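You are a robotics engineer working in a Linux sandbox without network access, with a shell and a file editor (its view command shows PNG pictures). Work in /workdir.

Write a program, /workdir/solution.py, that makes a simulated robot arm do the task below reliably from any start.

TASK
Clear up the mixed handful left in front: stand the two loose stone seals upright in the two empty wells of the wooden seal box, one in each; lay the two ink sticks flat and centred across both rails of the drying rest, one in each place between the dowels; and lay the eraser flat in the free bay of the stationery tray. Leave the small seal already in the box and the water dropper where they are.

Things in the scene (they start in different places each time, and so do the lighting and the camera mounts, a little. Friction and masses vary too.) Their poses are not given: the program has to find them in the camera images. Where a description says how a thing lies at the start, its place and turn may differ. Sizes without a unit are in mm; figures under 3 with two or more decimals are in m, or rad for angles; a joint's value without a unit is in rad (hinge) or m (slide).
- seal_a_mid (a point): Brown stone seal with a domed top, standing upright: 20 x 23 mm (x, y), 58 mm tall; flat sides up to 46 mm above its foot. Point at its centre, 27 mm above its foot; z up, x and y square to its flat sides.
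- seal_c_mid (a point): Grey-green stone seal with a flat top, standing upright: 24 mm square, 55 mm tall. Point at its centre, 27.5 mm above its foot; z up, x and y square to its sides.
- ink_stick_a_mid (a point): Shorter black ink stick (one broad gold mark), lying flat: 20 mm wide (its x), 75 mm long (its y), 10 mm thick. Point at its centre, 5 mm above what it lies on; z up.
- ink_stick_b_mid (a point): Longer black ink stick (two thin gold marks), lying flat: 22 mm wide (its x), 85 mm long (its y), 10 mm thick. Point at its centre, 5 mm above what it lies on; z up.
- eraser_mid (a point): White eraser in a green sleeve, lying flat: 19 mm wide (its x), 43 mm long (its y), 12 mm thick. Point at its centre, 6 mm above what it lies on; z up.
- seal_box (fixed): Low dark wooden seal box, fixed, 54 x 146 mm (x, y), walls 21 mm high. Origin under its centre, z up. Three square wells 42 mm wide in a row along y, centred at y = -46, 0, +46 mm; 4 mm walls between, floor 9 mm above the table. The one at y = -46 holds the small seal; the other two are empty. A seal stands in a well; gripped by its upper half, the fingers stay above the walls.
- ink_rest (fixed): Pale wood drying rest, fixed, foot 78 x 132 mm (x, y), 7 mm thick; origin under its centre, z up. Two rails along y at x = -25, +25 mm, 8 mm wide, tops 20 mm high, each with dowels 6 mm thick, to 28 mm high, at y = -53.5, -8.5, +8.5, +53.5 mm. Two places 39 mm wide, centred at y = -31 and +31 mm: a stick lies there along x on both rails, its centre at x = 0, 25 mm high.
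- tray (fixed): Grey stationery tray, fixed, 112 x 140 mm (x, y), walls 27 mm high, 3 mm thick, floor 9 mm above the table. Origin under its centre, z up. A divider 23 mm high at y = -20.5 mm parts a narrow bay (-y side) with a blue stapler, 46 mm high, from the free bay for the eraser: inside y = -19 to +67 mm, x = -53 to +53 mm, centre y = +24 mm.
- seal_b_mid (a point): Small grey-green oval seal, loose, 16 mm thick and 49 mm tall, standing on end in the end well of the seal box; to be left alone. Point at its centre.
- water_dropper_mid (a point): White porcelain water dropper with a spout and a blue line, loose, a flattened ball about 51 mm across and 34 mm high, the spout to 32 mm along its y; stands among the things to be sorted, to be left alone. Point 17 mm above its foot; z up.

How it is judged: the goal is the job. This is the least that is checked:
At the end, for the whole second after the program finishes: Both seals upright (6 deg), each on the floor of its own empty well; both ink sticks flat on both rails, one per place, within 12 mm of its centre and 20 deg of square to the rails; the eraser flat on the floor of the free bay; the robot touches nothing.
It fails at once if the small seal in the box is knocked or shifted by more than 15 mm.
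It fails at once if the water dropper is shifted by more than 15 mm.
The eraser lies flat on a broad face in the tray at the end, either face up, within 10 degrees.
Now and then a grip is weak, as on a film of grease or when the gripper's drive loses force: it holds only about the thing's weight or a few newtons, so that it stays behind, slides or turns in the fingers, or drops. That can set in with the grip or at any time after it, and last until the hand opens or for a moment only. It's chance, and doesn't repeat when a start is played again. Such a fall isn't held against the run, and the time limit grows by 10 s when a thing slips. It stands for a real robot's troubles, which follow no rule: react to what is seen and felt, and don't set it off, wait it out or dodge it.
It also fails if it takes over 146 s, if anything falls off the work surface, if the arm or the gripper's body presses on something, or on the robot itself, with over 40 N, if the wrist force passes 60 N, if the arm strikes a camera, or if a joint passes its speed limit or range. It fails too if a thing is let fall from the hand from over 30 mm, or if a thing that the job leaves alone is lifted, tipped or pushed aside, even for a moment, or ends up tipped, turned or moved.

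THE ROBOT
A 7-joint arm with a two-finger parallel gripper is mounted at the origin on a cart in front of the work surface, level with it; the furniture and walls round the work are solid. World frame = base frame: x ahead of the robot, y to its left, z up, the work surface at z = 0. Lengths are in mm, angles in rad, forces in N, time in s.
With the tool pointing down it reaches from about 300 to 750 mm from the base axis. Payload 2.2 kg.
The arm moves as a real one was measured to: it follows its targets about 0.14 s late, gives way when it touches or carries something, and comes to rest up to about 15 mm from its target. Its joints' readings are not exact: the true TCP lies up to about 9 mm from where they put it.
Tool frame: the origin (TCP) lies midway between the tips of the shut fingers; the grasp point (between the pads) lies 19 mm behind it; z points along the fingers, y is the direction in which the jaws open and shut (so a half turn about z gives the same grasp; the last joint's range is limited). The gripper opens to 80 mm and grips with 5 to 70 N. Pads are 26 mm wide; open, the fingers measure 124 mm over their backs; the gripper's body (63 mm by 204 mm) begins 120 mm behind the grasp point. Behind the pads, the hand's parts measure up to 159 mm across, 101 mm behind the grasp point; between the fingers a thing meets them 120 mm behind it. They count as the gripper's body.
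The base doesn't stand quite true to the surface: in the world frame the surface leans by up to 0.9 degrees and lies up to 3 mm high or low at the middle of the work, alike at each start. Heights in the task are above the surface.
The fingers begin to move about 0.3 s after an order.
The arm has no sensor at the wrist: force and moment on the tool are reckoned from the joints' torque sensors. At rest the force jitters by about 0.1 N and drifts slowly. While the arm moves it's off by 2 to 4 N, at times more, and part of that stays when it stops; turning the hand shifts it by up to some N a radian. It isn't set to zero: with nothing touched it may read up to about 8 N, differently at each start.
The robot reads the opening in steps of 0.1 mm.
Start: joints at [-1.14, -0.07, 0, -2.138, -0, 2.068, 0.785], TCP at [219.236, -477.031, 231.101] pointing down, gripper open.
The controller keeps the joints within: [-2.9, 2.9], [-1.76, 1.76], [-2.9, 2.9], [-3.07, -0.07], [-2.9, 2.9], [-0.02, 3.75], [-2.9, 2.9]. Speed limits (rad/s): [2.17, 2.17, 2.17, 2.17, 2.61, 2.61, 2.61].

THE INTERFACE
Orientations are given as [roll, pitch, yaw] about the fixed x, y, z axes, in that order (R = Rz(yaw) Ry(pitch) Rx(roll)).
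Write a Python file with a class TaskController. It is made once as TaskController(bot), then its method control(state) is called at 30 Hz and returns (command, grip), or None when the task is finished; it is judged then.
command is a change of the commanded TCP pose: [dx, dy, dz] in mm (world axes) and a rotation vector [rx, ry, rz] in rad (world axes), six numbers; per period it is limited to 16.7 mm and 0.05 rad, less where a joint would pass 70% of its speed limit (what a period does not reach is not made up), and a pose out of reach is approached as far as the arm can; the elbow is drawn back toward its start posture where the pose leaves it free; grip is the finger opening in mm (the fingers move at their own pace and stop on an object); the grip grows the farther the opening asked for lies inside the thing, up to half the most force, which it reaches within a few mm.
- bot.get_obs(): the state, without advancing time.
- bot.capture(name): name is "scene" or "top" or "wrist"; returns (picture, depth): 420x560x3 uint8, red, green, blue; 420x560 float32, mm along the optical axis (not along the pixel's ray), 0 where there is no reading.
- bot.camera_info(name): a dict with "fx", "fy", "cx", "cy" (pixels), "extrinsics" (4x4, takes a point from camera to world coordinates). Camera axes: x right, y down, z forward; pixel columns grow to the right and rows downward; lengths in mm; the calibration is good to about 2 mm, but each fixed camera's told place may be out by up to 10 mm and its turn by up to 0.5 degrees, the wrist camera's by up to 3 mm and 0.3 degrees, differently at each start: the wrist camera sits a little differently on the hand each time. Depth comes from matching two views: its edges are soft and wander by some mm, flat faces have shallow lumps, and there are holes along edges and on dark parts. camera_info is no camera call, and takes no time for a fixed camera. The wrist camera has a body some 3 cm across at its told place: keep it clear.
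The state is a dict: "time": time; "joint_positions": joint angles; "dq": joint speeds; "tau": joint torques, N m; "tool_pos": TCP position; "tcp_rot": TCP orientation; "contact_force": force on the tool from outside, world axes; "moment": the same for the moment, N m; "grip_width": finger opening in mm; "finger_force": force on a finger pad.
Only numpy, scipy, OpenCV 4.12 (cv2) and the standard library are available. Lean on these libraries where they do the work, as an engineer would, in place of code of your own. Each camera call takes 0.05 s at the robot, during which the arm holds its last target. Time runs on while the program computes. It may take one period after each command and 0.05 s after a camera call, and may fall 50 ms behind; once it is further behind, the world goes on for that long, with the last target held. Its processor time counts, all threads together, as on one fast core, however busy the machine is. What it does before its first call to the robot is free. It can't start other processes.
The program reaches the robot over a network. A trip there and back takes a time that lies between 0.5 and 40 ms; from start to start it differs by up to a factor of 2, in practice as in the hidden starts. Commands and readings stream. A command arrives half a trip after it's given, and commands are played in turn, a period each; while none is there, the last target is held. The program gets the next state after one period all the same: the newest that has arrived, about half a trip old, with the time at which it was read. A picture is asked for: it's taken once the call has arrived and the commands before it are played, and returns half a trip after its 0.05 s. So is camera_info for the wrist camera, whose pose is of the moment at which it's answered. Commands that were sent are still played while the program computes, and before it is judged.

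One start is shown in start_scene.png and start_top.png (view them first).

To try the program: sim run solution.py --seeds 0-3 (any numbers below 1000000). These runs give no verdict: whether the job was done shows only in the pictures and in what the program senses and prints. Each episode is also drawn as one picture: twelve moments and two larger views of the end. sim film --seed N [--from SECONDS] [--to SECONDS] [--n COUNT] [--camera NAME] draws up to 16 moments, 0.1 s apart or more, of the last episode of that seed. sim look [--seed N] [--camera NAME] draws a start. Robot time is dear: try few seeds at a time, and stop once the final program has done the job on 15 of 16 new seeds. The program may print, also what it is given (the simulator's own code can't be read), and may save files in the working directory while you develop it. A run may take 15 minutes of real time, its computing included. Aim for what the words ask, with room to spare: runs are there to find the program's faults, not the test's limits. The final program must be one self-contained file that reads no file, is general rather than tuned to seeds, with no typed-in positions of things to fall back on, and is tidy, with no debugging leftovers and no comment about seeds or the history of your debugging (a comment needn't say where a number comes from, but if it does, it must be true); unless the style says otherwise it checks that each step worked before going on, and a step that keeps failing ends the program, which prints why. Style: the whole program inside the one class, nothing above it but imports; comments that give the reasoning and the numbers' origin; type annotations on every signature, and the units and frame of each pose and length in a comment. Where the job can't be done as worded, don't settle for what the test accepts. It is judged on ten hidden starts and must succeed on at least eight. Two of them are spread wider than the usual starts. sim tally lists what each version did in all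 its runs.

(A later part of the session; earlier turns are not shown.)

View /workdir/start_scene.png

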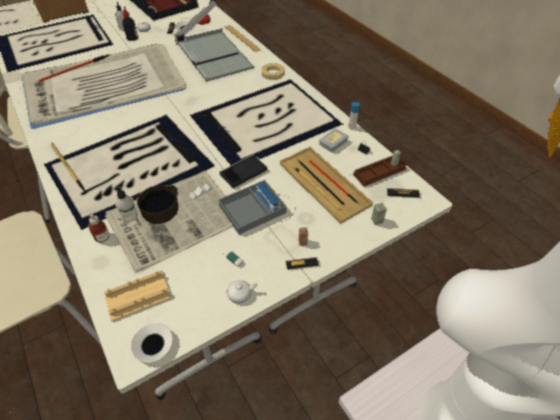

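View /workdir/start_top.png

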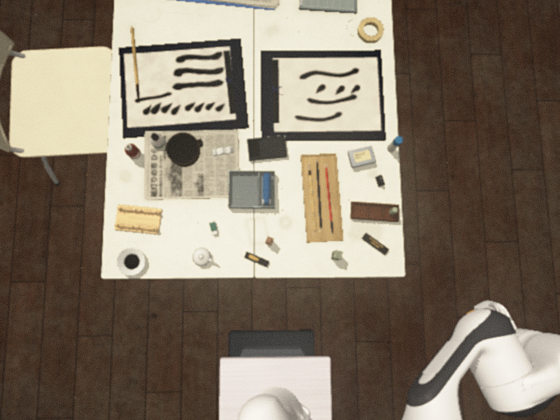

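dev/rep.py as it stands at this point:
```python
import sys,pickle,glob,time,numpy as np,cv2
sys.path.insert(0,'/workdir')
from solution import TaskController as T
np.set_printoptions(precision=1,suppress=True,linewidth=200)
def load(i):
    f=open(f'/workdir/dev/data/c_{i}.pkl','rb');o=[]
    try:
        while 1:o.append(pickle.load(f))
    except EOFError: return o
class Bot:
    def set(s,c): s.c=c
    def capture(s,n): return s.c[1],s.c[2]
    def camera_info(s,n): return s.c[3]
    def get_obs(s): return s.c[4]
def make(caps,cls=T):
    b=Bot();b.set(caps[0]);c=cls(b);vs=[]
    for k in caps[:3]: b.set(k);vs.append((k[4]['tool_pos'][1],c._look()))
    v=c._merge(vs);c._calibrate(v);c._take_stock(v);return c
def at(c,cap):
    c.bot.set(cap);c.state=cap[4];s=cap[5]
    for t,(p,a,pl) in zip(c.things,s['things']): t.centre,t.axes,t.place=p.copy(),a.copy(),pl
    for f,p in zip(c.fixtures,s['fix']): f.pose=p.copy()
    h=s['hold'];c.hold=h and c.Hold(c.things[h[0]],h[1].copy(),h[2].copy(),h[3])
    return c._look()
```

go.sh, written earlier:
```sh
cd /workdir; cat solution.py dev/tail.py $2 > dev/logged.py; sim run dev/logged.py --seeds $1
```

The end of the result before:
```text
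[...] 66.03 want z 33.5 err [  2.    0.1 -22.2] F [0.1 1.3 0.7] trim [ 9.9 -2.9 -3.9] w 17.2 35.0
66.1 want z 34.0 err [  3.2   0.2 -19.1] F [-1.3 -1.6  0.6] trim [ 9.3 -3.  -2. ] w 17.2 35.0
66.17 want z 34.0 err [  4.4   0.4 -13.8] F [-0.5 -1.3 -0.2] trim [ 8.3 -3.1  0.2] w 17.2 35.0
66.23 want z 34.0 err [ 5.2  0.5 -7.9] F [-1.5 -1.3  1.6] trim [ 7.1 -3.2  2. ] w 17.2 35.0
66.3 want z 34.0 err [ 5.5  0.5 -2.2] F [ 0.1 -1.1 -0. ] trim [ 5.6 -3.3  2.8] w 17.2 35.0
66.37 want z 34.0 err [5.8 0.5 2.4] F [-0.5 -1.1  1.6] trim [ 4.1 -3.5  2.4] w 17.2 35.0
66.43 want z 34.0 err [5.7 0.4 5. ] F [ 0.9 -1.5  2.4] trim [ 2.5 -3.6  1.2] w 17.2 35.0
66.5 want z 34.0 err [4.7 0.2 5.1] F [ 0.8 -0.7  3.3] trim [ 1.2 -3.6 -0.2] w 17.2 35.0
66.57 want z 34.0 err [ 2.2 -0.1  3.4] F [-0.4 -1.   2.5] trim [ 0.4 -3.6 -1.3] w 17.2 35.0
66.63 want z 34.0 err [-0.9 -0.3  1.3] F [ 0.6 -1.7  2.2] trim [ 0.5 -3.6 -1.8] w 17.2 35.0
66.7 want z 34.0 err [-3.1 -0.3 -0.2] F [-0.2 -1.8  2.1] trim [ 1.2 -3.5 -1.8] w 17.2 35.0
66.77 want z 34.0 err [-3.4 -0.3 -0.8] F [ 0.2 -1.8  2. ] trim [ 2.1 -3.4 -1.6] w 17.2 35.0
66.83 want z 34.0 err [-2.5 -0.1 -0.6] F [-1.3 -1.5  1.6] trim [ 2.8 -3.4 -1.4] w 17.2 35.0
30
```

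```bash
cd /workdir && sim film --seed 306 --from 63.5 --to 66.5 --n 16 --camera wrist && python3 -c "
import cv2,numpy as np,glob
a=cv2.imread('pics/part_3_306.png');b=cv2.imread('pics/part_5_306.png')
def t(im,i): r,c=divmod(i,4);x=im[r*225:(r+1)*225,c*300:(c+1)*300];y=cv2.resize(x[85:195,105:180],None,fx=3,fy=3,interpolation=cv2.INTER_CUBIC);y[:20]=cv2.resize(x[:14,:75],(225,20));return y
cv2.imwrite('m.png',np.vstack([np.hstack([t(a,i) for i in (1,2,5,6,9,13,14)]),np.hstack([t(b,i) for i in (0,4,5,7,10,11,15)])]))"
```

View /workdir/m.png

```text
picture: /workdir/pics/part_5_306.png
```

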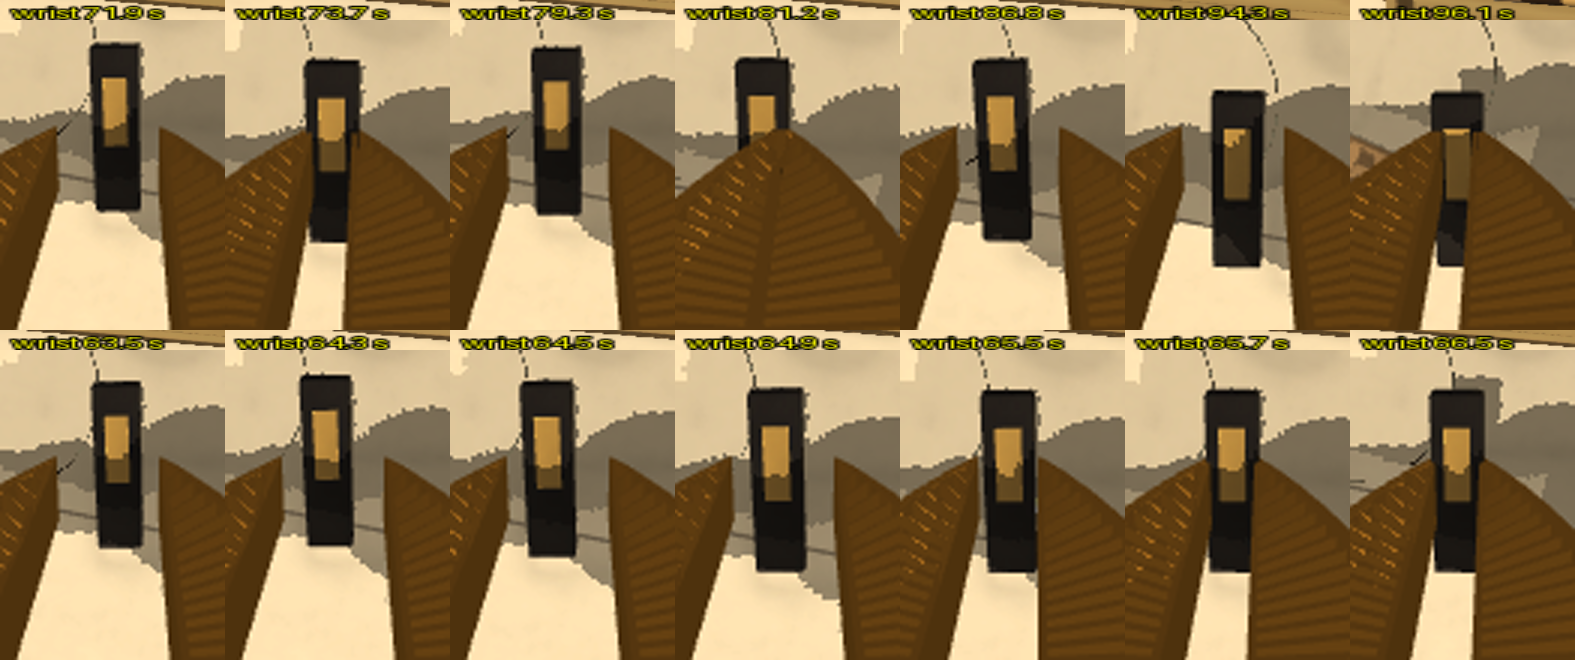

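```bash
cd /workdir && cat > dev/fz.py <<'E'
import glob,os,pickle,numpy as np,cv2
from rep import *
from scipy.spatial.transform import Rotation
def handpts(cap):
    n,im,d,ci,st,s=cap
    d2=cv2.medianBlur(d,5)
    v,u=np.mgrid[:420,:560];P=np.dstack([(u-ci['cx'])/ci['fx']*d2,(v-ci['cy'])/ci['fy']*d2,d2]);E=np.array(ci['extrinsics']);W=P@E[:3,:3].T+E[:3,3]
    R=Rotation.from_euler('xyz',st['tcp_rot']).as_matrix()*[1,-1,-1]
    H=(W-st['tool_pos'])@R
    return H,(d>0)&(d2>0),im,st['grip_width'],(E[:3,3]-st['tool_pos'])@R
if __name__=='__main__':
  for f in sorted(glob.glob('/workdir/dev/data/c_*.pkl'),key=os.path.getmtime):
    i=f.split('_')[-1][:-4];caps=load(i)
    if len(caps[0])<6: continue
    out=[]
    for cap in caps[:3]:
        H,ok,im,w,cam=handpts(cap)
        p=H[ok&(H[...,2]>-20)&(H[...,2]<90)&(np.abs(H[...,0])<30)&(np.abs(H[...,1])<100)]
        face=p[(np.abs(p[:,1])>w/2+6)&(p[:,2]>25)&(p[:,2]<60)]
        th=[np.mean([np.percentile(s*q[:,1],97) for s in (1,-1)])-w/2 for q in [p[np.abs(p[:,2]-z)<3] for z in (20,35,50)]]
        out.append([np.percentile(p[:,2],0.3),np.percentile(p[:,2],2),np.median(face[:,0]),*th])
    ws={}
    for c in caps:
        h=c[5]['hold']
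        if h and h[0]>=2: ws.setdefault(h[0],(round(c[4]['grip_width'],1),round(h[2][2],1)))
    print(i,np.mean(out,0),'sd',np.std(out,0).max().round(1),'cam',cam,[ws.get(k) for k in (2,3,4)])
E
PYTHONPATH=dev python3 dev/fz.py | sed 's/np.float64//g'
```

```text
Traceback (most recent call last):
  File "/workdir/dev/fz.py", line 1, in <module>
    import glob,os,pickle,numpy as np,cv2
ModuleNotFoundError: No module named 'cv2'
```

```bash
cd /workdir && which -a python python3; python -c "import cv2;print(cv2.__version__)"; cat dev/fz.py | head -2; PYTHONPATH=dev:$PYTHONPATH python3 dev/fz.py | sed 's/np.float64//g'
```

```text
/bin/python
/bin/python3
4.12.0
import glob,os,pickle,numpy as np,cv2
from rep import *
1371 [ 5.  11.   9.3 10.8 17.  22.5] sd 1.1 cam [ 84.9 -12.1 184.5] [(17.8, (3.5)), (14.7, (1.8)), (13.7, (3.3))]
6267 [ 4.3 11.2 13.7 11.4 17.7 23. ] sd 1.9 cam [ 84.9 -12.1 184.6] [(17.9, (3.2)), (15.8, (2.7)), (14.3, (4.1))]
5448 [ 5.1 13.  11.2 11.3 16.8 22. ] sd 0.9 cam [ 84.9 -12.1 184.5] [(19.4, (2.5)), (17.3, (1.8)), (15.4, (3.3))]
9165 [ 6.1 12.5 11.4 10.  16.3 22.3] sd 0.7 cam [ 84.9 -12.1 184.6] [(17.4, (3.1)), None, (16.4, (4.7))]
4192 [ 4.7 12.7 10.1 10.5 17.1 22.5] sd 1.3 cam [ 84.9 -12.1 184.6] [None, None, (9.7, (4.9))]
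15886 [ 3.7 12.2  9.5 10.4 17.4 23. ] sd 1.4 cam [ 84.9 -12.1 184.6] [(19.4, (2.2)), (17.3, (1.9)), (14.0, (4.0))]
3278 [ 8.1 14.1 11.5  8.7 16.3 21.3] sd 1.1 cam [ 84.9 -12.1 184.6] [(19.1, (2.7)), (16.8, (1.9)), (16.6, (3.5))]
33817 [ 3.5 11.1 12.4 11.6 17.3 23.1] sd 1.7 cam [ 84.9 -12.1 184.5] [(19.5, (2.2)), (17.5, (2.4)), (15.6, (4.4))]
5602 [ 2.1 11.3 11.2 11.5 17.7 23.4] sd 1.0 cam [ 84.9 -12.1 184.6] [None, None, None]
1086 [ 4.4 11.3  9.  12.3 18.2 23.9] sd 0.8 cam [ 84.9 -12.1 184.6] [None, None, None]
11353 [ 4.  10.5 11.7 12.6 17.9 23.4] sd 0.9 cam [ 84.9 -12.1 184.5] [None, None, None]
8949 [ 4.9 11.5 10.8 12.4 17.9 23.6] sd 0.4 cam [ 84.9 -12.1 184.6] [None, None, None]
208 [ 4.6 11.6 11.4 10.4 16.9 22.4] sd 1.2 cam [ 84.9 -12.1 184.5] [None, None, None]
6719 [ 5.1 13.  13.6 10.7 17.1 22.9] sd 1.6 cam [ 84.9 -12.1 184.5] [None, None, None]
18228 [ 3.2 10.8 12.4 11.9 18.  23.2] sd 0.7 cam [ 84.9 -12.1 184.5] [None, None, None]
4767 [ 6.1 12.8 14.1 11.1 16.5 23.3] sd 0.9 cam [ 84.9 -12.1 184.5] [None, None, None]
18139 [ 5.4 12.6 12.  11.  16.7 22.9] sd 1.0 cam [ 84.9 -12.1 184.6] [None, None, None]
13305 [ 6.5 13.8 11.7  9.4 16.3 21.4] sd 2.0 cam [ 84.9 -12.1 184.6] [None, None, None]
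19521 [ 3.  11.5  9.8 11.3 17.4 22.5] sd 1.4 cam [ 84.9 -12.1 184.6] [None, None, None]
13854 [ 4.8 12.5 12.7 11.2 17.  22.6] sd 1.4 cam [ 84.9 -12.1 184.6] [None, None, None]
9459 [ 7.5 14.   8.9  9.3 15.4 22.3] sd 0.6 cam [ 84.9 -12.1 184.6] [None, None, None]
21667 [ 4.4 11.9 12.7 10.8 16.8 22.9] sd 0.5 cam [ 84.9 -12.1 184.6] [None, None, None]
834 [ 2.9 10.6 11.8 11.5 18.3 22.8] sd 1.0 cam [ 84.9 -12.1 184.6] [None, None, None]
6744 [ 3.7 10.6 13.3 11.8 17.4 22.8] sd 0.3 cam [ 84.9 -12.1 184.6] [None, None, None]
3917 [ 5.1 12.1 11.1 10.7 17.3 22. ] sd 0.3 cam [ 84.9 -12.1 184.6] [None, None, None]
1699 [ 4.5 11.7 11.9 11.8 17.  22.6] sd 1.5 cam [ 84.9 -12.1 184.5] [None, None, None]
188 [ 5.7 13.1 11.9  9.8 16.3 21.6] sd 1.1 cam [ 84.9 -12.1 184.6] [None, None, None]
17282 [ 5.6 13.  10.8 10.5 16.5 23.3] sd 0.7 cam [ 84.9 -12.1 184.6] [(19.4, (3.0)), (17.3, (1.7)), (15.5, (4.5))]
6677 [ 4.9 11.9  9.7 12.2 17.5 23.6] sd 0.4 cam [ 84.9 -12.1 184.5] [(19.9, (1.3)), (15.2, (0.4)), (14.3, (2.6))]
5884 [ 4.9 12.3 10.7  9.8 16.7 22.5] sd 2.2 cam [ 84.9 -12.1 184.6] [(19.2, (2.3)), (17.2, (1.9)), (15.4, (3.6))]
```

```bash
cd /workdir && cat > dev/gz.py <<'E'
import glob,os,pickle,numpy as np
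np.set_printoptions(precision=1,suppress=True,linewidth=200)
for f in sorted(glob.glob('/workdir/dev/data/r_*.pkl'),key=os.path.getmtime):
    L=pickle.load(open(f,'rb'))
    for i in range(1,len(L)-60):
        if L[i][3]==0 and 30<L[i-1][3]<42.5:
            ez=[L[j][0]['tool_pos'][2]-L[i][1][2] for j in (i,i+14)]
            print(f[-10:-4],round(L[i][0]['time']),'open',round(L[i-1][3]),'ez',np.array(ez),'w',np.array([L[j][0]['grip_width'] for j in range(i+15,i+50,4)]))
E
python3 dev/gz.py; cat dev/inj.py | head -40
```

```text
r_1371 43 open 42 ez [-0.9 -0.8] w [28.8 17.9 19.5 21.6 21.5 15.5  1.1  0.5  0.5]
r_1371 49 open 42 ez [-0.9 -0.8] w [28.8 17.8 17.8 17.8 17.8 17.8 17.8 17.8 17.8]
r_1371 64 open 40 ez [0.1 0.7] w [26.8 14.9 14.7 14.7 14.7 14.7 14.7 14.7 14.7]
r_1371 79 open 39 ez [-0.1  0.6] w [26.3 13.9 13.7 13.7 13.7 13.7 13.7 13.7 13.7]
r_6267 34 open 40 ez [ 0.6 -0.9] w [27.6 17.  17.  17.  17.  17.  17.  17.  17. ]
r_6267 51 open 42 ez [ 0.4 -0.3] w [29.9 18.1 18.  17.9 17.9 17.9 17.9 17.9 17.9]
r_6267 69 open 40 ez [-0.6 -0.4] w [27.6 16.  15.9 15.9 15.8 15.8 15.8 15.8 15.8]
r_6267 88 open 39 ez [ 0.4 -0. ] w [26.8 14.4 14.3 14.3 14.3 14.3 14.3 14.3 14.3]
r_5448 52 open 42 ez [0.7 0.4] w [29.  19.4 19.4 19.4 19.4 19.4 19.4 19.4 19.4]
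r_5448 68 open 40 ez [-0.   0.5] w [26.8 17.3 17.3 17.3 17.3 17.3 17.3 17.3 17.3]
r_5448 83 open 39 ez [0.2 0.6] w [25.8 15.4 15.4 15.4 15.4 15.4 15.4 15.4 15.4]
r_9165 14 open 39 ez [0.7 0.7] w [25.2 15.3 15.3 15.3 15.3 15.3 15.3 15.3 15.3]
r_9165 44 open 39 ez [ 0.6 -0.3] w [25.1 13.9 13.8 13.8 13.8 13.8 13.8 13.8 13.8]
r_9165 60 open 42 ez [0.4 0.6] w [28.  17.  16.9 16.9 16.9 16.9 16.9 16.9 16.9]
r_9165 74 open 42 ez [ 0.4 -0.5] w [28.  17.4 17.4 17.4 17.4 17.4 17.4 17.4 17.4]
r_9165 90 open 40 ez [ 0.5 -0.8] w [26.  16.9 16.9 16.9 16.9 16.9 16.9 16.9 16.9]
r_4192 16 open 39 ez [0.5 0.7] w [25.  15.5 15.5 15.5 15.5 15.5 15.5 15.5 15.5]
r_4192 44 open 32 ez [ 0.4 -0.4] w [18.1  9.7  9.7  9.7  9.7  9.7  9.7  9.7  9.7]
r_4192 60 open 32 ez [ 0.5 -0.2] w [18.1  9.7  9.7  9.7  9.7  9.7  9.7  9.7  9.7]
r_4192 75 open 39 ez [ 0.4 -0.4] w [24.9 13.9 13.8 13.8 13.8 13.8 13.8 13.8 13.8]
_15886 31 open 40 ez [ 0.4 -0.8] w [26.8 17.7 17.7 17.7 17.7 17.7 17.7 17.7 17.7]
_15886 34 open 34 ez [3.2 6. ] w [17.7  4.5  0.5  0.5  0.5  0.5  0.5  0.5  0.5]
_15886 58 open 40 ez [ 0.5 -0.8] w [26.8 17.8 17.8 17.8 17.8 17.8 17.8 17.8 17.8]
_15886 74 open 42 ez [0.2 0.5] w [28.9 19.4 19.4 19.4 19.4 19.4 19.4 19.4 19.4]
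_15886 77 open 34 ez [ 9.2 13.1] w [19.4  6.3  0.5  0.5  0.5  0.5  0.5  0.5  0.5]
_15886 84 open 42 ez [0.4 0.4] w [28.9 19.4 19.4 19.4 19.4 19.4 19.4 19.4 19.4]
_15886 97 open 40 ez [-0.2  0.6] w [26.9 17.3 17.3 17.3 17.3 17.3 17.3 17.3 17.3]
_15886 113 open 39 ez [-0.4 -0.1] w [26.1 15.6 14.6 17.9 17.9 17.8  3.7  0.5  0.5]
_15886 119 open 39 ez [-0.3 -0.1] w [25.9 14.1 14.  14.  14.  14.  14.  14.  14. ]
r_3278 18 open 34 ez [5.6 8.5] w [20.7  7.5  0.5  0.5  0.5  0.5  0.5  0.5  0.5]
r_3278 63 open 40 ez [0.5 0. ] w [26.8 17.6 17.6 17.6 17.6 17.6 17.6 17.6 17.6]
r_3278 79 open 42 ez [0.1 0.1] w [28.8 19.1 19.1 19.1 19.1 19.1 19.1 19.1 19.1]
r_3278 95 open 40 ez [0.  0.5] w [26.8 16.8 16.8 16.8 16.8 16.8 16.8 16.8 16.8]
r_3278 98 open 34 ez [-4.6 10.4] w [16.8  3.7  0.5  0.5  0.5  0.5  0.5  0.5  0.5]
r_3278 105 open 40 ez [-0.4  0.5] w [26.9 16.7 16.7 16.7 16.7 16.7 16.7 16.7 16.7]
r_3278 120 open 39 ez [0.6 0.5] w [26.  15.  13.6 16.6 16.6 16.6 16.6 16.6 16.6]
_33817 31 open 34 ez [ 8.8 12.4] w [17.8  4.6  0.5  0.5  0.5  0.5  0.5  0.5  0.5]
_33817 55 open 40 ez [ 0.4 -0.8] w [26.8 17.8 17.8 17.8 17.8 17.8 17.8 17.8 17.8]
_33817 70 open 42 ez [0.6 0.4] w [28.8 19.5 19.5 19.5 19.5 19.5 19.5 19.5 19.5]
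_33817 85 open 40 ez [ 0.3 -0.1] w [26.8 17.5 17.5 17.5 17.5 17.5 17.5 17.5 17.5]
_33817 100 open 39 ez [ 0.4 -0.4] w [26.1 15.6 15.6 15.6 15.6 15.6 15.6 15.6 15.6]
_33817 103 open 34 ez [18.3 11.4] w [15.6  2.8  0.5  0.5  0.5  0.5  0.5  0.5  0.5]
_33817 110 open 32 ez [0.4 0.4] w [18.8  9.3  9.4  9.3  9.3  9.3  9.3  9.3  9.3]
_33817 125 open 39 ez [ 0.3 -0.3] w [25.9 15.6 15.6 15.6 15.6 15.6 15.6 15.6 15.6]
_17282 46 open 42 ez [ 0.4 -0.3] w [28.  19.4 19.4 19.4 19.4 19.4 19.4 19.4 19.4]
_17282 62 open 40 ez [0.2 0.7] w [26.1 17.3 17.3 17.3 17.3 17.3 17.3 17.3 17.3]
_17282 80 open 39 ez [ 0.4 -0.6] w [24.9 15.5 15.5 15.5 15.5 15.5 15.5 15.5 15.5]
r_6677 50 open 42 ez [0.  0.4] w [28.8 19.5 19.  19.9 19.9 19.9 19.9 19.9 19.9]
r_6677 67 open 40 ez [0.  1.4] w [26.8 15.5 15.9 19.6 19.6 19.5 15.5  1.1  0.5]
r_6677 74 open 40 ez [0.  2.1] w [26.8 15.3 15.2 15.2 15.2 15.2 15.2 15.2 15.2]
r_6677 91 open 39 ez [0.  0.5] w [26.1 14.4 14.3 14.3 14.3 14.3 14.3 14.3 14.3]
r_5884 50 open 42 ez [-0.6  0.5] w [29.7 19.2 19.2 19.2 19.2 19.2 19.2 19.2 19.2]
r_5884 65 open 40 ez [0.4 0.4] w [27.7 17.2 17.2 17.2 17.2 17.2 17.2 17.2 17.2]
r_5884 79 open 39 ez [0.3 0.4] w [26.8 15.4 15.4 15.4 15.4 15.4 15.4 15.4 15.4]
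_B2=TaskController
class TaskController(_B2):
    # leave things in awkward places, as a drop might, then let the program recover
    def where(s,name,dx,dy):
        if name=='brush':
            m=(s.clutter>3)&(s.cells[...,1]<-90)&(s.cells[...,1]>-235)&(s.cells[...,0]>490)&(s.cells[...,0]<600);return s.cells[m].mean(0)+(dx,dy),0.
        f=s.fixtures[name];return f.pose[:2]+s._turn(f.pose[2])[:2,:2]@(dx,dy),f.pose[2]
    def dump(s,t,name,dx,dy,yaw,pitch,z):
        _,(y,_),s.grip=s._plan_grip(t);yield from s._inspect(t,y)
        yield from s._grasp(t,*s._plan_grip(t));xy,y0=s.where(name,dx,dy);a=(y0+yaw,pitch,0.)
        yield from s._carry(xy,a);yield from s._descend(s._pose_at(s._tip_for(xy,z,a),*a))
        s.hold=None;yield from s._fingers(45);t.centre=np.r_[xy+(20,-30),0];t.foot=xy-s._turn(*a)[:2,2]*50
        yield from s._move(s.pose+np.r_[s._turn(*a)[:,2]*45,0,0,0],110);s.P('DUMPED',t.name,name)
        yield from s._search(t);yield from s._tidy(t);s.P('RECOVERED')
    def edge(s,t):
        _,(y,_),s.grip=s._plan_grip(t);yield from s._inspect(t,y)
        yield from s._grasp(t,*s._plan_grip(t));xy=np.array([545.,70]);yield from s._carry(xy,(0,0,0));yield from s._set_down(xy,0,0.);yield from s._inspect(t,np.pi/2);y=0
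        y=s._nearest_yaw(y+np.pi/2,t.centre);tip=np.r_[t.centre[:2]+7*s._turn(y)[:2,0],9]
        yield from s._grasp(t,tip,(y,-.75),t.size[1]+15)
        c=s._turn(y,-.75).T@(t.centre-tip);s.hold.centre=c
        yield from s._move(s._pose_at([*tip[:2],55],y,.78),200);yield from s._settle(3)
        yield from s._descend(s._pose_at(np.r_[tip[:2],t.size[0]/2]-s._turn(y,.78)@c,y,.78));s.hold=None;yield from s._fingers(t.size[1]+15)
        s.P('ON EDGE');yield from s._search(t);yield from s._tidy(t);s.P('RECOVERED')
    def _job(s):
        v=yield from s._survey();s._calibrate(v);s._take_stock(v);T=s.things
        try:
            for c in CASES[s.id]:
              for k in range(2):
                try: yield from (s.edge(T[c[0]]) if len(c)==1 else s.dump(T[c[0]],*c[1:]));break
                except s.Retry as e: s.P('harness retry',e);yield from s._search(T[c[0]])
        except (s.Failure,s.Retry) as e: s.P('FAILED',e)
CASES={15886:[(2,'brush',0,0,.7,0,14),(4,'brush',-20,10,.2,0,14),(3,1,10,10,1.0,0,28)],
 4192:[(4,)],
 9165:[(4,2,-52,20,0.4,0,27),(2,0,-30,50,0.2,0,21),(1,0,0,30,1.57,-.5,21)]}
```

```bash
cd /workdir && cat > dev/bite.py <<'E'
_B2=TaskController
class TaskController(_B2):
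    def _job(s):
        v=yield from s._survey();s._calibrate(v);s._take_stock(v);t=s.things[3]
        _,(y,_),s.grip=s._plan_grip(t);yield from s._inspect(t,y)
        tip,a,o=s._plan_grip(t)
        yield from s._move(s._pose_at([*tip[:2],25],*a),150);yield from s._settle(2)
        for z in (6.5,5.5,4.5,3.5,2.5,1.5,.5,-.5,-1.5,-3):
            yield from s._move(s._pose_at([*tip[:2],16],*a),150);yield from s._settle(2)
            f=s.state['contact_force'][2];g=s._pose_at([*tip[:2],z],*a);yield from s._descend(g)
            for _ in range(8): yield
            e0=-s._error(g)[2];f0=s.state['contact_force'][2]-f
            yield from s._fingers(0.)
            for _ in range(8): yield
            s.P('Z',z,'at',round(z+e0,1),'dF',round(f0,1),'-> after',round(z-s._error(g)[2],1),'w',round(s.state['grip_width'],1),'dF',round(s.state['contact_force'][2]-f,1))
            yield from s._fingers(o)
E
bash dev/go.sh 306 dev/bite.py 2>&1 | grep -v descend
```

```text
seed 306: ran (54.45 s, 0.67 s of it while the program computed)
  peaks (forces smoothed over 0.04 s; joint_speed as a share of its limit): {'wrist_N': 6.8, 'joint_speed': 0.34}
  printed:
    log 5884
    [12.2] #3 spot short ink stick True [557.1  27.1   4.8] d [-0.1  7.   0.6] tilt 0.4 local [-87.4 -90.9] 26
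    [16.2] Z 6.5 at 4.6 dF -2.6 -> after 4.6 w 16.9 dF -3.3
    [19.8] Z 5.5 at 3.6 dF -0.7 -> after 3.6 w 17.1 dF -1.1
    [23.4] Z 4.5 at 2.6 dF 1.0 -> after 2.6 w 18.4 dF 1.4
    [27.4] Z 3.5 at 2.5 dF 1.2 -> after 2.5 w 14.3 dF 1.8
    [31.6] Z 2.5 at 2.1 dF 1.2 -> after 2.2 w 14.6 dF 0.5
    [35.6] Z 1.5 at 1.5 dF -2.2 -> after 1.5 w 14.9 dF -1.7
    [39.9] Z 0.5 at 1.7 dF -0.7 -> after 1.1 w 15.2 dF -0.7
    [44.5] Z -0.5 at -0.5 dF -0.5 -> after -0.6 w 19.0 dF -0.6
    [48.4] Z -1.5 at -1.0 dF 5.4 -> after -0.0 w 15.7 dF 3.1
    [52.3] Z -3 at -1.2 dF 4.1 -> after -0.4 w 15.8 dF -0.4
seed 306 drawn, picture: /workdir/pics/film_74_306.png
1 run
```

```bash
cd /workdir && cat > dev/again.py <<'E'
_B2=TaskController
class TaskController(_B2):
    def _job(s):
        v=yield from s._survey();s._calibrate(v);s._take_stock(v);t=s.things[3]
        for k in range(6):
            _,(y,_),o=s._plan_grip(t);yield from s._rise(85);s.grip=o;yield from s._inspect(t,y)
            tip,a,o=s._plan_grip(t)
            try:
                s.stop=True
                yield from s._grasp(t,tip,a,o)
            except s.Retry as e: s.P(e)
            yield from s._search(t)
    def _fingers(s,o):
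        yield from super()._fingers(o);s.P('w',s.state['grip_width'],'z',round(s.state['tool_pos'][2]-s.surface@(*s.pose[:2],1),1))
        yield from super()._fingers(40.);raise s.Retry('again')
E
bash dev/go.sh 306 dev/again.py 2>&1 | grep -v spot
```

```text
seed 306: ran (56.63 s, 1.92 s of it while the program computed)
  peaks (forces smoothed over 0.04 s; joint_speed as a share of its limit): {'wrist_N': 1.82, 'joint_speed': 0.34}
  printed:
    log 5884
    [12.2]   grip room 30.4 open 40 off [ 0.   0.  -2.2] [-77.1   0. ]
    [15.2]   descend [-1.3  0.1 -0.1] dF -0.5 open 40
    [15.9] w 17.17 z 2.9
    [16.7] again
    [19.5]   grip room 28.4 open 40 off [ 0.   0.  -2.2] [-78.2   0. ]
    [22.6]   descend [-1.  -0.2  0.1] dF -0.3 open 40
    [23.4] w 16.665 z 3.0
    [24.1] again
    [27.0]   grip room 26.9 open 40 off [ 0.   0.  -2.3] [-77.2   0. ]
    [29.9]   descend [-1.1 -0.   0. ] dF -0.1 open 40
    [30.6] w 16.463 z 3.3
    [31.4] again
    [34.3]   grip room 25.5 open 40 off [ 0.   0.  -2.3] [-77.8   0. ]
    [37.3]   descend [-0.8 -0.1  0.3] dF 0.2 open 40
    [38.0] w 16.564 z 3.3
    [38.8] again
    [41.6]   grip room 24.1 open 40 off [ 0.   0.  -2.3] [-76.5   0. ]
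    [44.5]   descend [-1.1  0.   0.1] dF 1.3 open 40
    [45.2] w 16.564 z 3.3
    [46.0] again
    [48.9]   grip room 23.0 open 40 off [ 0.   0.  -2.3] [-76.7   0. ]
    [51.8]   descend [-1.  -0.   0.2] dF 1.9 open 40
    [52.5] w 16.564 z 3.4
    [53.3] again
seed 306 drawn, picture: /workdir/pics/film_75_306.png
1 run
```

```bash
cd /workdir && md5sum solution.py && sim run solution.py --seeds 310-315 2>&1 | tail -50
```

```text
da6904788fb6825b98f949f12dc5f14c  solution.py
seed 310: ran (97.07 s, 2.48 s of it while the program computed)
  peaks (forces smoothed over 0.04 s; joint_speed as a share of its limit): {'wrist_N': 5.39, 'joint_speed': 0.55}
  printed:
    95.6 s: done, all five things were seen in their places
seed 311: stopped at 73.27 s: the force at the wrist passed 60 N (73.27 s, 2.38 s of it while the program computed)
  peaks (forces smoothed over 0.04 s; joint_speed as a share of its limit): {'wrist_N': 60.12, 'joint_speed': 0.57}
  printed:
    48.1 s: long ink stick: it slipped out of the fingers
seed 312: ran (88.43 s, 2.67 s of it while the program computed)
  peaks (forces smoothed over 0.04 s; joint_speed as a share of its limit): {'wrist_N': 5.28, 'joint_speed': 0.53}
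  printed:
    86.9 s: done, all five things were seen in their places
seed 313: ran (84.23 s, 2.78 s of it while the program computed)
  peaks (forces smoothed over 0.04 s; joint_speed as a share of its limit): {'wrist_N': 5.14, 'joint_speed': 0.54}
  printed:
    82.7 s: done, all five things were seen in their places
seed 314: ran (90.18 s, 2.73 s of it while the program computed)
  peaks (forces smoothed over 0.04 s; joint_speed as a share of its limit): {'wrist_N': 6.65, 'joint_speed': 0.52}
  printed:
    50.8 s: long ink stick: the fingers closed on nothing
    57.9 s: long ink stick: the fingers closed on nothing
    65.1 s: long ink stick: the fingers closed on nothing
    72.2 s: long ink stick: the fingers closed on nothing
    79.4 s: long ink stick: the fingers closed on nothing
    86.8 s: long ink stick: the fingers closed on nothing
    88.7 s: stopped, because the long ink stick was not put away in 6 attempts
seed 315: ran (89.58 s, 2.61 s of it while the program computed)
  peaks (forces smoothed over 0.04 s; joint_speed as a share of its limit): {'wrist_N': 3.82, 'joint_speed': 0.58}
  printed:
    88.1 s: done, all five things were seen in their places
seed 310 drawn, picture: /workdir/pics/film_81_310.png
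seed 311 drawn, picture: /workdir/pics/film_81_311.png
seed 312 drawn, picture: /workdir/pics/film_81_312.png
seed 313 drawn, picture: /workdir/pics/film_81_313.png
seed 314 drawn, picture: /workdir/pics/film_81_314.png
seed 315 drawn, picture: /workdir/pics/film_81_315.png
6 run
```

```bash
cd /workdir && sim film --seed 314 --from 48.2 --to 51.2 --n 16 --camera wrist; sim film --seed 311 --from 66 --to 73.3 --n 16 --camera wrist; sim film --seed 311 --from 66 --to 73.3 --n 16 --camera scene
```

View /workdir/pics/film_81_311.png

```text
picture: /workdir/pics/part_6_314.png
picture: /workdir/pics/part_7_311.png
picture: /workdir/pics/part_8_311.png
```

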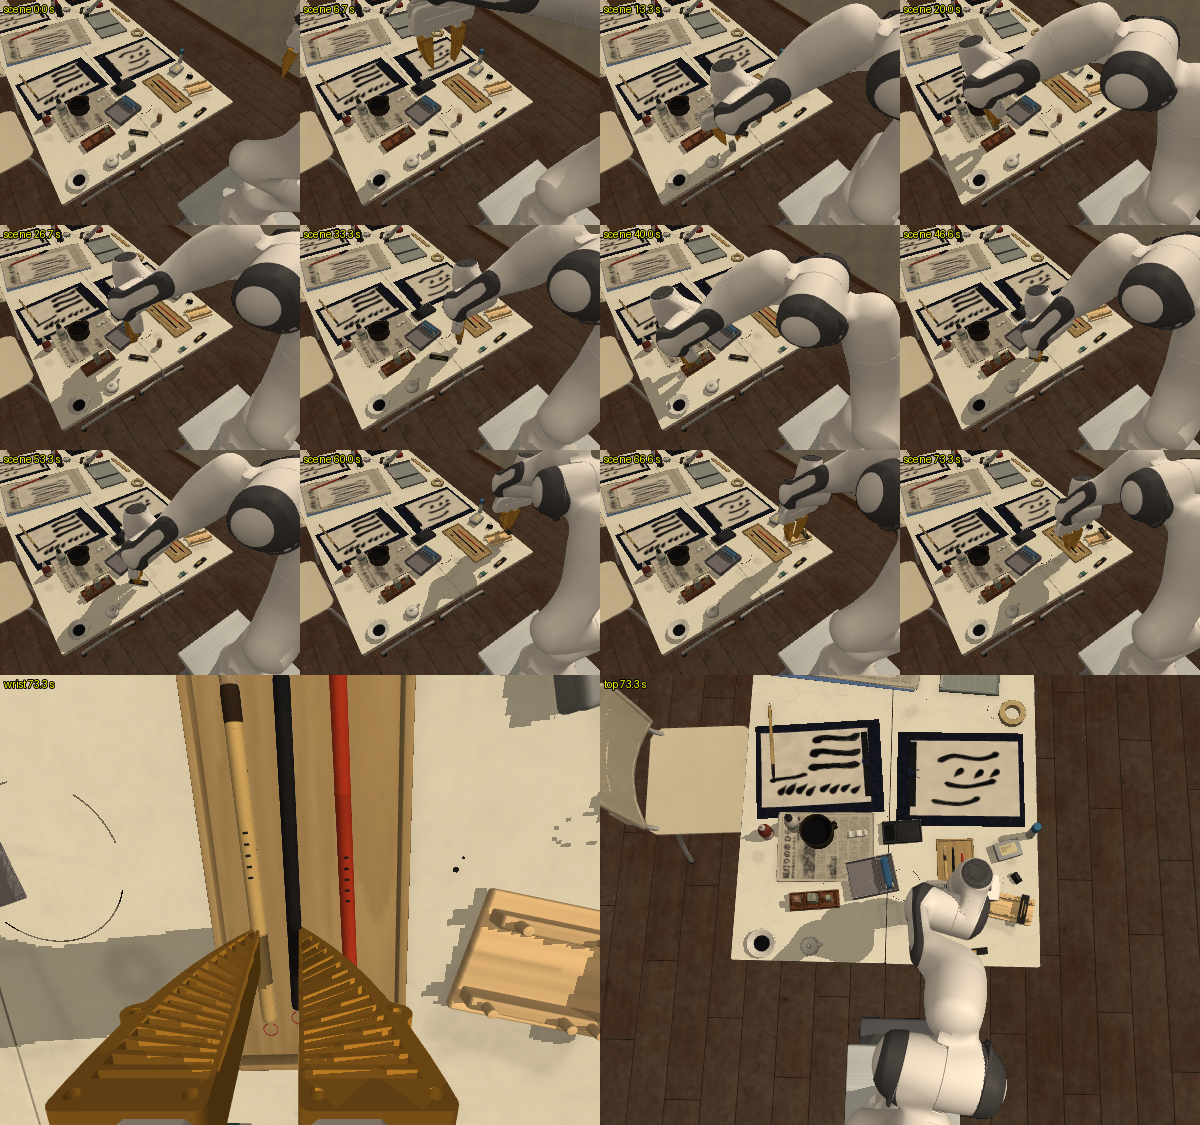

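View /workdir/pics/part_7_311.png

View /workdir/pics/part_6_314.png

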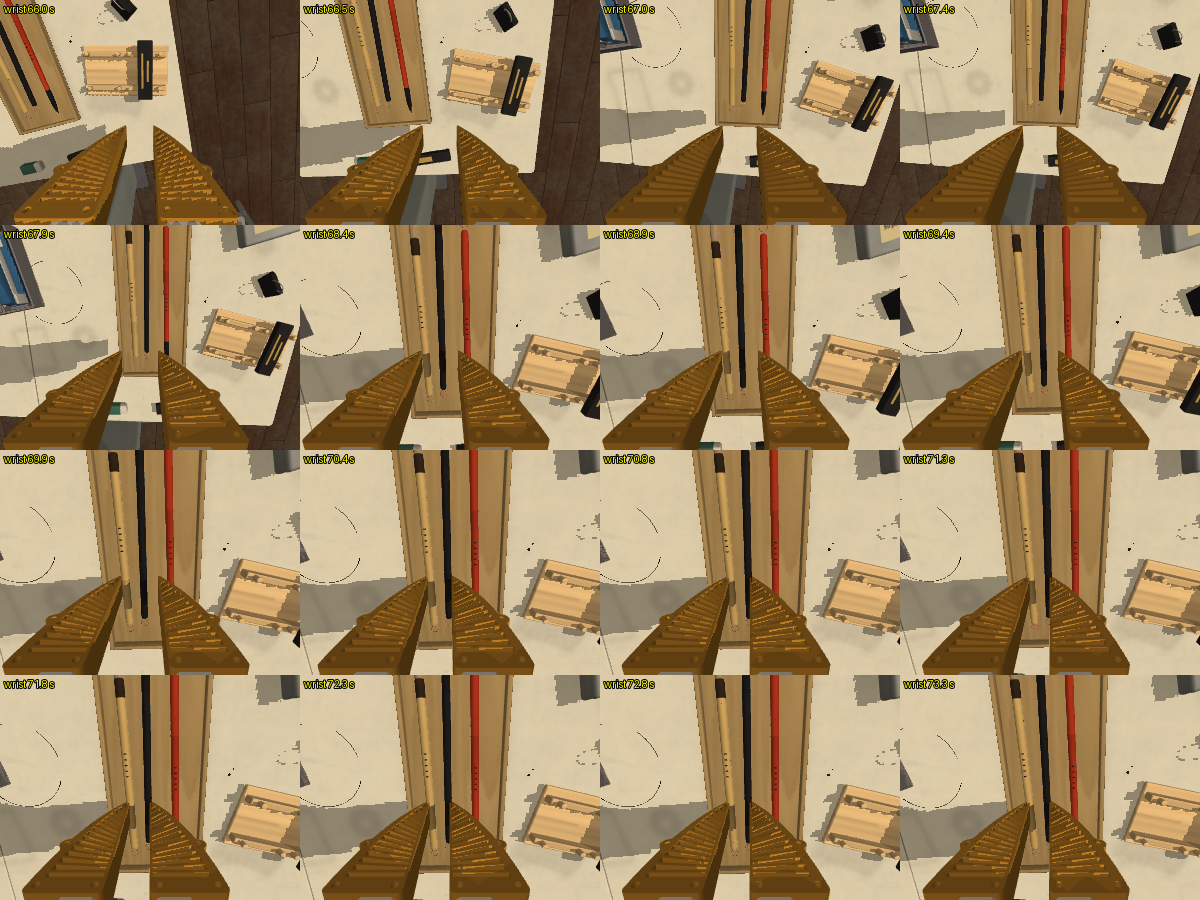

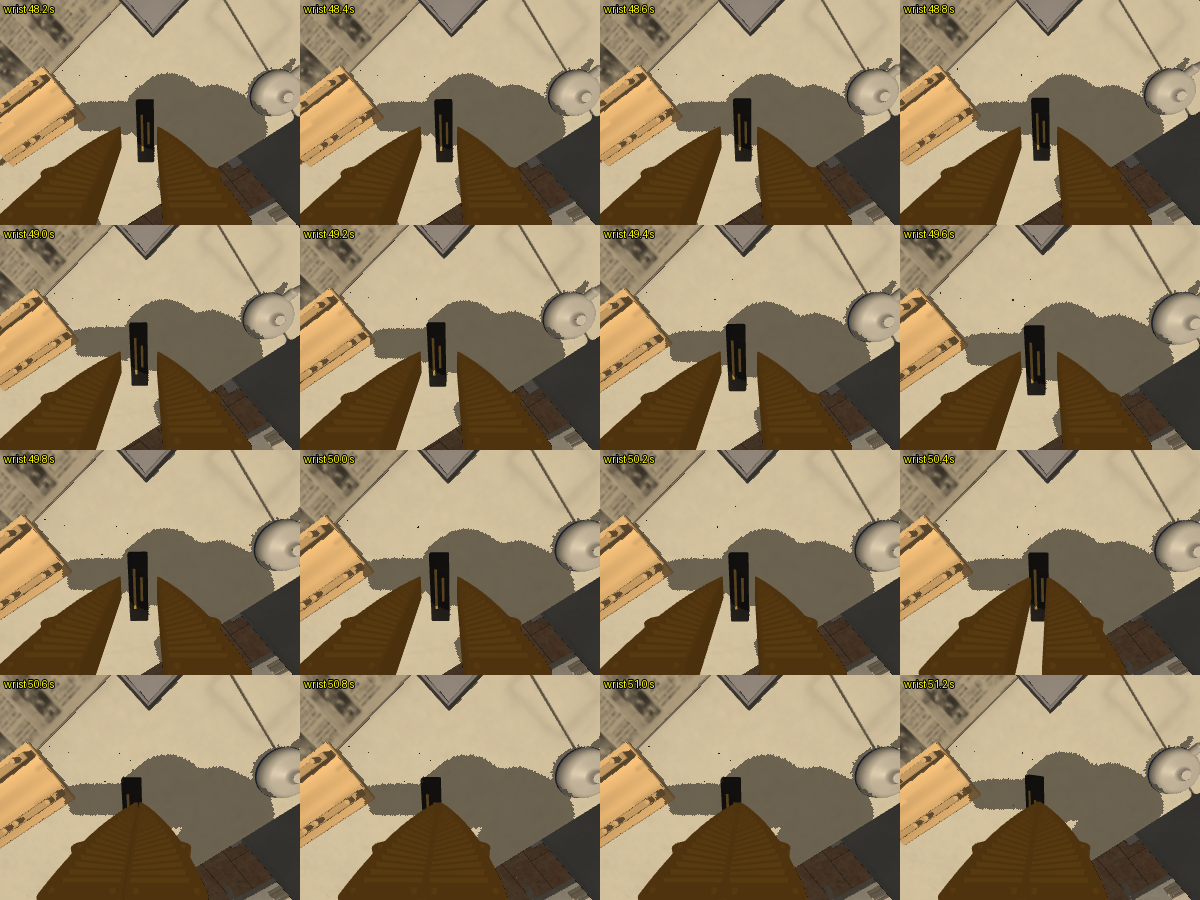

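```bash
cd /workdir && bash dev/go.sh 314 2>&1 | tail -70;  bash dev/go.sh 311 2>&1 | tail -70
```

```text
seed 314: ran (90.58 s, 2.88 s of it while the program computed)
  peaks (forces smoothed over 0.04 s; joint_speed as a share of its limit): {'wrist_N': 5.18, 'joint_speed': 0.52}
  printed:
    log 642
    [13.3] #3 spot grey-green seal True [ 414.6 -220.    27.5] d [1.4 1.7 0.9] tilt 0.0 local [-156.1   99.6] -4
    [13.3]   grip room 99.0 open 44 off [0. 0. 2.] [-92.6   0. ]
    [16.1]   descend [-0.6  0.7  0.6] dF -1.3 open 44
    [17.8] #4 hold [ 0.4  0.  -1.7] 0.0 -> [ 1.3  0.  -2.6] -1.8 w 21.9 F 35.0
    [19.6] #5 hold [ 1.3  0.  -2.6] -1.8 -> [ 1.3  0.  -2.6] -0.9 w 21.9 F 35.0
    [19.6]   refit seal box [0.2 4.3 0.1]
    [22.2]   descend [-0.8  0.5  0.1] dF 11.4 open 0
    [24.6] #6 spot grey-green seal True [ 573.9 -309.6   36.6] d [-0.2  0.4  0.1] tilt 0.0 local [-0.5  2.3] 5
    [28.6] #7 spot brown seal True [523.6 370.2  28.8] d [-3.1  0.4  0.7] tilt 0.0 local [-24.4 683.6] -35
    [28.6]   grip room 99.0 open 40 off [0. 0. 2.] [-32.5   0. ]
    [31.3]   descend [-0.1  0.1  0.3] dF 0.2 open 40
    [32.8] #8 hold [ 0.1  0.  -1.3] 0.0 -> [-0.4  0.  -2.4] 1.1 w 17.7 F 35.0
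    [37.8] #9 hold [-0.4  0.  -2.4] 1.1 -> [-0.4  0.  -2.2] 1.0 w 17.7 F 35.0
    [37.8]   refit seal box [-0.4  0.9  0. ]
    [40.6]   descend [-0.5  0.2  0.4] dF 1.6 open 0
    [43.1] #10 spot brown seal True [ 572.9 -266.3   37.3] d [ 0.7 -1.3 -0.7] tilt 0.0 local [-0.2 49. ] 6
    [43.1] #10 spot grey-green seal True [ 574.7 -311.2   36.6] d [ 0.8 -1.5  0. ] tilt 0.0 local [-0.3  3.6] 1
    [46.7] #11 spot long ink stick True [495.6 218.3   5.3] d [-2.5  1.5 -0.1] tilt 1.2 local [ -99.3 -119.5] -33
    [46.7]   grip room 53.3 open 42 off [ 0.   0.  -2.8] [-39.7   0. ]
    [49.8]   descend [-1.  -1.   0.4] dF -1.2 open 42
    51.2 s: long ink stick: it slipped out of the fingers
    [52.8] #12 spot long ink stick True [495.5 215.6   5.2] d [-5.1 -3.   5.2] tilt 0.3 local [ -99.2 -122.1] -34
    [53.9] #13 spot long ink stick True [499.7 219.4   5.3] d [4.2 3.8 0.1] tilt 1.4 local [ -95.4 -117.9] -32
    [53.9]   grip room 49.3 open 42 off [ 0.   0.  -2.8] [-38.8   0. ]
    [56.9]   descend [-1.2 -0.6  0.2] dF -2.1 open 42
    57.8 s: long ink stick: the fingers closed on nothing
    [59.9] #14 spot long ink stick True [506.7 227.4   5.2] d [ 7.  8. -0.] tilt 1.2 local [ -89.3 -109.1] -32
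    [61.0] #15 spot long ink stick True [506.7 227.7   5.4] d [-0.   0.2  0.1] tilt 0.4 local [ -89.4 -108.9] -33
    [61.0]   grip room 38.8 open 42 off [ 0.   0.  -2.6] [-39.2   0. ]
    [64.0]   descend [-1.2 -0.7  0.2] dF 0.2 open 42
    64.9 s: long ink stick: the fingers closed on nothing
    [67.0] #16 spot long ink stick True [512.9 232.9   5.3] d [ 6.2  5.2 -0.1] tilt 1.5 local [ -83.8 -103. ] -32
    [68.1] #17 spot long ink stick True [513.6 234.4   5.3] d [0.7 1.6 0.1] tilt 0.7 local [ -83.3 -101.4] -33
    [68.1]   grip room 29.1 open 42 off [ 0.   0.  -2.7] [-39.2   0. ]
    [71.4]   descend [0.3 0.1 0.6] dF -0.4 open 42
    72.5 s: long ink stick: the fingers closed on nothing
    [74.6] #18 spot long ink stick True [523.3 242.4   5.3] d [ 9.7  8.  -0. ] tilt 1.5 local [-74.6 -92.4] -33
    [75.7] #19 spot long ink stick True [523.4 244.    5.4] d [0.1 1.6 0.1] tilt 0.8 local [-74.6 -90.8] -32
    [75.7]   grip room 15.5 open 42 off [ 0.   0.  -2.7] [-38.3   0. ]
    [79.0]   descend [0.2 0.1 0.5] dF 0.4 open 42
    79.9 s: long ink stick: the fingers closed on nothing
    [82.0] #20 spot long ink stick True [531.2 251.6   5.2] d [ 7.8  7.6 -0.2] tilt 0.5 local [-67.7 -82.3] -31
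    [83.1] #21 spot long ink stick True [531.5 252.5   5.3] d [0.3 0.9 0.1] tilt 0.4 local [-67.6 -81.4] -33
    [83.1]   grip room 13.9 open 42 off [-9.2  7.7 -2.7] [-39.7   0. ]
    [86.2]   descend [-1.3 -0.7  0.4] dF -0.2 open 42
    87.1 s: long ink stick: the fingers closed on nothing
    [89.0] #22 spot long ink stick True [539.9 259.    5.3] d [ 8.4  6.5 -0. ] tilt 0.9 local [-60. -74.] -34
    89.0 s: stopped, because the long ink stick was not put away in 6 attempts
seed 314 drawn, picture: /workdir/pics/film_82_314.png
1 run
seed 311: ran (115.33 s, 4.19 s of it while the program computed)
  peaks (forces smoothed over 0.04 s; joint_speed as a share of its limit): {'wrist_N': 44.56, 'joint_speed': 0.55}
  printed:
    log 5269
    [11.5] #3 spot grey-green seal True [436.6 177.2  27.8] d [-1.3  4.5  0.3] tilt 0.0 local [-140.1  -76.7] -15
    [11.5]   grip room 62.3 open 44 off [0. 0. 2.] [-10.2   0. ]
    [14.9]   descend [-0.6 -0.5  0.5] dF -1.6 open 44
    [16.5] #4 hold [-0.1  0.  -1.6] 0.0 -> [-0.5  0.  -2.5] -0.3 w 21.9 F 35.0
    [19.5] #5 hold [-0.5  0.  -2.5] -0.3 -> [-0.6  0.  -2.5] -0.0 w 21.9 F 35.0
    [19.5]   refit seal box [-3.1  2.3  0.5]
    [22.9]   descend [0.3 0.1 0.8] dF 2.7 open 0
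    [25.8] #6 spot grey-green seal True [565.6 268.4  36.5] d [-0.5 -0.2  0. ] tilt 0.0 local [ 0.3 -0.9] -2
    [29.0] #7 spot brown seal True [493.6  -9.5  28.7] d [-1.6  5.   1.3] tilt 0.0 local [ -99.1 -270.3] 30
    [29.0]   grip room 99.0 open 40 off [0. 0. 2.] [35.8  0. ]
    [32.2]   descend [-0.9  0.6  0.6] dF -1.5 open 40
    [33.7] #8 hold [-0.4 -0.  -1.5] 0.0 -> [-1.1  0.  -1.5] 0.2 w 17.7 F 35.0
    [36.6] #9 hold [-1.1  0.  -1.5] 0.2 -> [-0.7  0.  -2. ] 1.4 w 17.7 F 35.0
    [36.6]   refit seal box [ 1.2 -0.4 -0.5]
    [39.8]   descend [-0.1 -0.2  0.6] dF 0.0 open 0
    [42.7] #10 spot brown seal True [561.9 314.8  37.5] d [-0.3  0.1 -0.5] tilt 0.0 local [ 0.9 45.8] -2
    [42.7] #10 spot grey-green seal True [566.2 268.8  36.7] d [0.6 0.4 0.2] tilt 0.0 local [ 0.6 -0.5] 0
    [44.7] #11 spot long ink stick True [491.2 106.5   5.4] d [-2.6  3.1  0.2] tilt 0.8 local [-153.1  396.8] -32
    [44.7]   grip room 61.2 open 42 off [ 0.   0.  -2.8] [44.7  0. ]
    [47.9]   descend [-0.2 -0.1  0.4] dF 3.2 open 42
    [49.6] #12 hold [-0.5  0.   2.3] 0.1 -> [-1.9  0.   2. ] 0.5 w 19.5 F 35.0
    [53.9] #13 hold [-1.9  0.   2. ] 0.5 -> [-1.3  0.   2. ] 0.6 w 19.5 F 35.0
    [53.9]   refit drying rest [-1.7  3.1  0.7]
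    [56.5]   descend [ 0.5 -0.3  1. ] dF 2.7 open 0
    [59.0] #14 spot long ink stick True [ 544.8 -342.    25.4] d [ 0.7 -0.5  0.4] tilt 0.8 local [  0.  -31.6] 1
    [60.5] #15 spot short ink stick True [ 571.8 -140.7    3.9] d [-1.   2.7 -1.9] tilt 33.9 local [-16.4 170.9] 13
    [60.5]   grip room 0.0 open 42 off [ 0.   0.  -1.4] [0.9 0. ]
    [63.7]   descend [-3.2  0.4  4.3] dF 9.2 open 42
    [66.4] #16 hold [-0.7 -0.  -3. ] -0.0 -> [-0.7 -0.  -3. ] -0.0 w 25.1 F 34.7
    66.9 s: short ink stick: it slipped out of the fingers
    [68.4] #17 spot short ink stick True [ 572.2 -141.6    3.2] d [-10.2  12.    3.2] tilt 38.2 local [-15.8 170.1] 14
    [69.7] #18 spot short ink stick True [ 572.4 -139.4    4.3] d [0.2 2.2 1.2] tilt 33.0 local [-16.1 172.4] 13
    [69.7]   grip room 0.0 open 42 off [ 0.   0.  -1.8] [1.2 0. ]
    [72.7]   descend [-3.   0.9  4.1] dF 9.4 open 42
    [75.4] #19 hold [-0.9 -0.  -2.4] -0.0 -> [-0.9 -0.  -2.4] -0.0 w 25.4 F 34.9
    76.0 s: short ink stick: it slipped out of the fingers
    [77.5] #20 spot short ink stick True [ 573.1 -141.3    3.3] d [-8.5  9.9  3.3] tilt 39.6 local [-15.  170.6] 14
    [78.8] #21 spot short ink stick True [ 572.7 -139.4    4.2] d [-0.4  1.9  1. ] tilt 32.0 local [-15.8 172.4] 13
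    [78.8]   grip room 0.0 open 42 off [ 0.   0.  -1.7] [0.6 0. ]
    [81.8]   descend [-3.1  0.7  3.9] dF 5.9 open 42
    [84.5] #22 hold [-0.6 -0.  -2.3] 0.0 -> [-0.6 -0.  -2.3] 0.0 w 25.2 F 34.9
    85.0 s: short ink stick: it slipped out of the fingers
    [86.6] #23 spot short ink stick True [ 572.3 -145.8    2.1] d [-10.7  12.    2.1] tilt 87.2 local [-14.8 166. ] 14
    [87.7] #24 spot short ink stick True [ 572.1 -139.3    4.2] d [-0.2  6.5  2.1] tilt 31.5 local [-16.4 172.3] 14
    [87.7]   grip room 0.0 open 42 off [ 0.   0.  -1.7] [2.1 0. ]
    [90.8]   descend [-2.9  0.9  3.9] dF 5.9 open 42
    [93.5] #25 hold [-1.1 -0.  -2.3] -0.0 -> [-1.1 -0.  -2.3] -0.0 w 25.2 F 34.8
    94.1 s: short ink stick: it slipped out of the fingers
    [95.7] #26 spot short ink stick True [ 572.2 -141.1    3.7] d [-9.  15.8  3.7] tilt 30.7 local [-15.9 170.6] 14
    [96.9] #27 spot short ink stick True [ 573.  -139.3    4.5] d [0.9 1.8 0.8] tilt 29.1 local [-15.5 172.6] 14
    [96.9]   grip room 0.0 open 42 off [ 0.  0. -2.] [1.5 0. ]
    [99.8]   descend [-3.1  0.7  4. ] dF 6.4 open 42
    [102.5] #28 hold [-0.6 -0.  -2.1] -0.0 -> [-0.6 -0.  -2.1] -0.0 w 25.2 F 34.9
    103.1 s: short ink stick: it slipped out of the fingers
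    [104.7] #29 spot short ink stick True [ 572.3 -145.6    1.8] d [-11.3  13.6   1.8] tilt 90.0 local [-14.9 166.2] 4
    [105.8] #30 spot short ink stick True [ 572.9 -139.4    4.4] d [0.6 6.2 2.6] tilt 30.0 local [-15.6 172.4] 14
    [105.8]   grip room 0.0 open 42 off [ 0.   0.  -1.9] [2.1 0. ]
    [108.9]   descend [-3.   0.7  4. ] dF 9.1 open 42
    [111.6] #31 hold [-0.8 -0.  -2.2] -0.0 -> [-0.8 -0.  -2.2] -0.0 w 25.2 F 34.8
    112.1 s: short ink stick: it slipped out of the fingers
    [113.7] #32 spot short ink stick True [ 573.3 -141.3    3.2] d [-9.6 12.2  3.2] tilt 36.8 local [-14.8 170.6] 13
    113.7 s: stopped, because the short ink stick was not put away in 6 attempts
seed 311 drawn, picture: /workdir/pics/film_83_311.png
1 run
```

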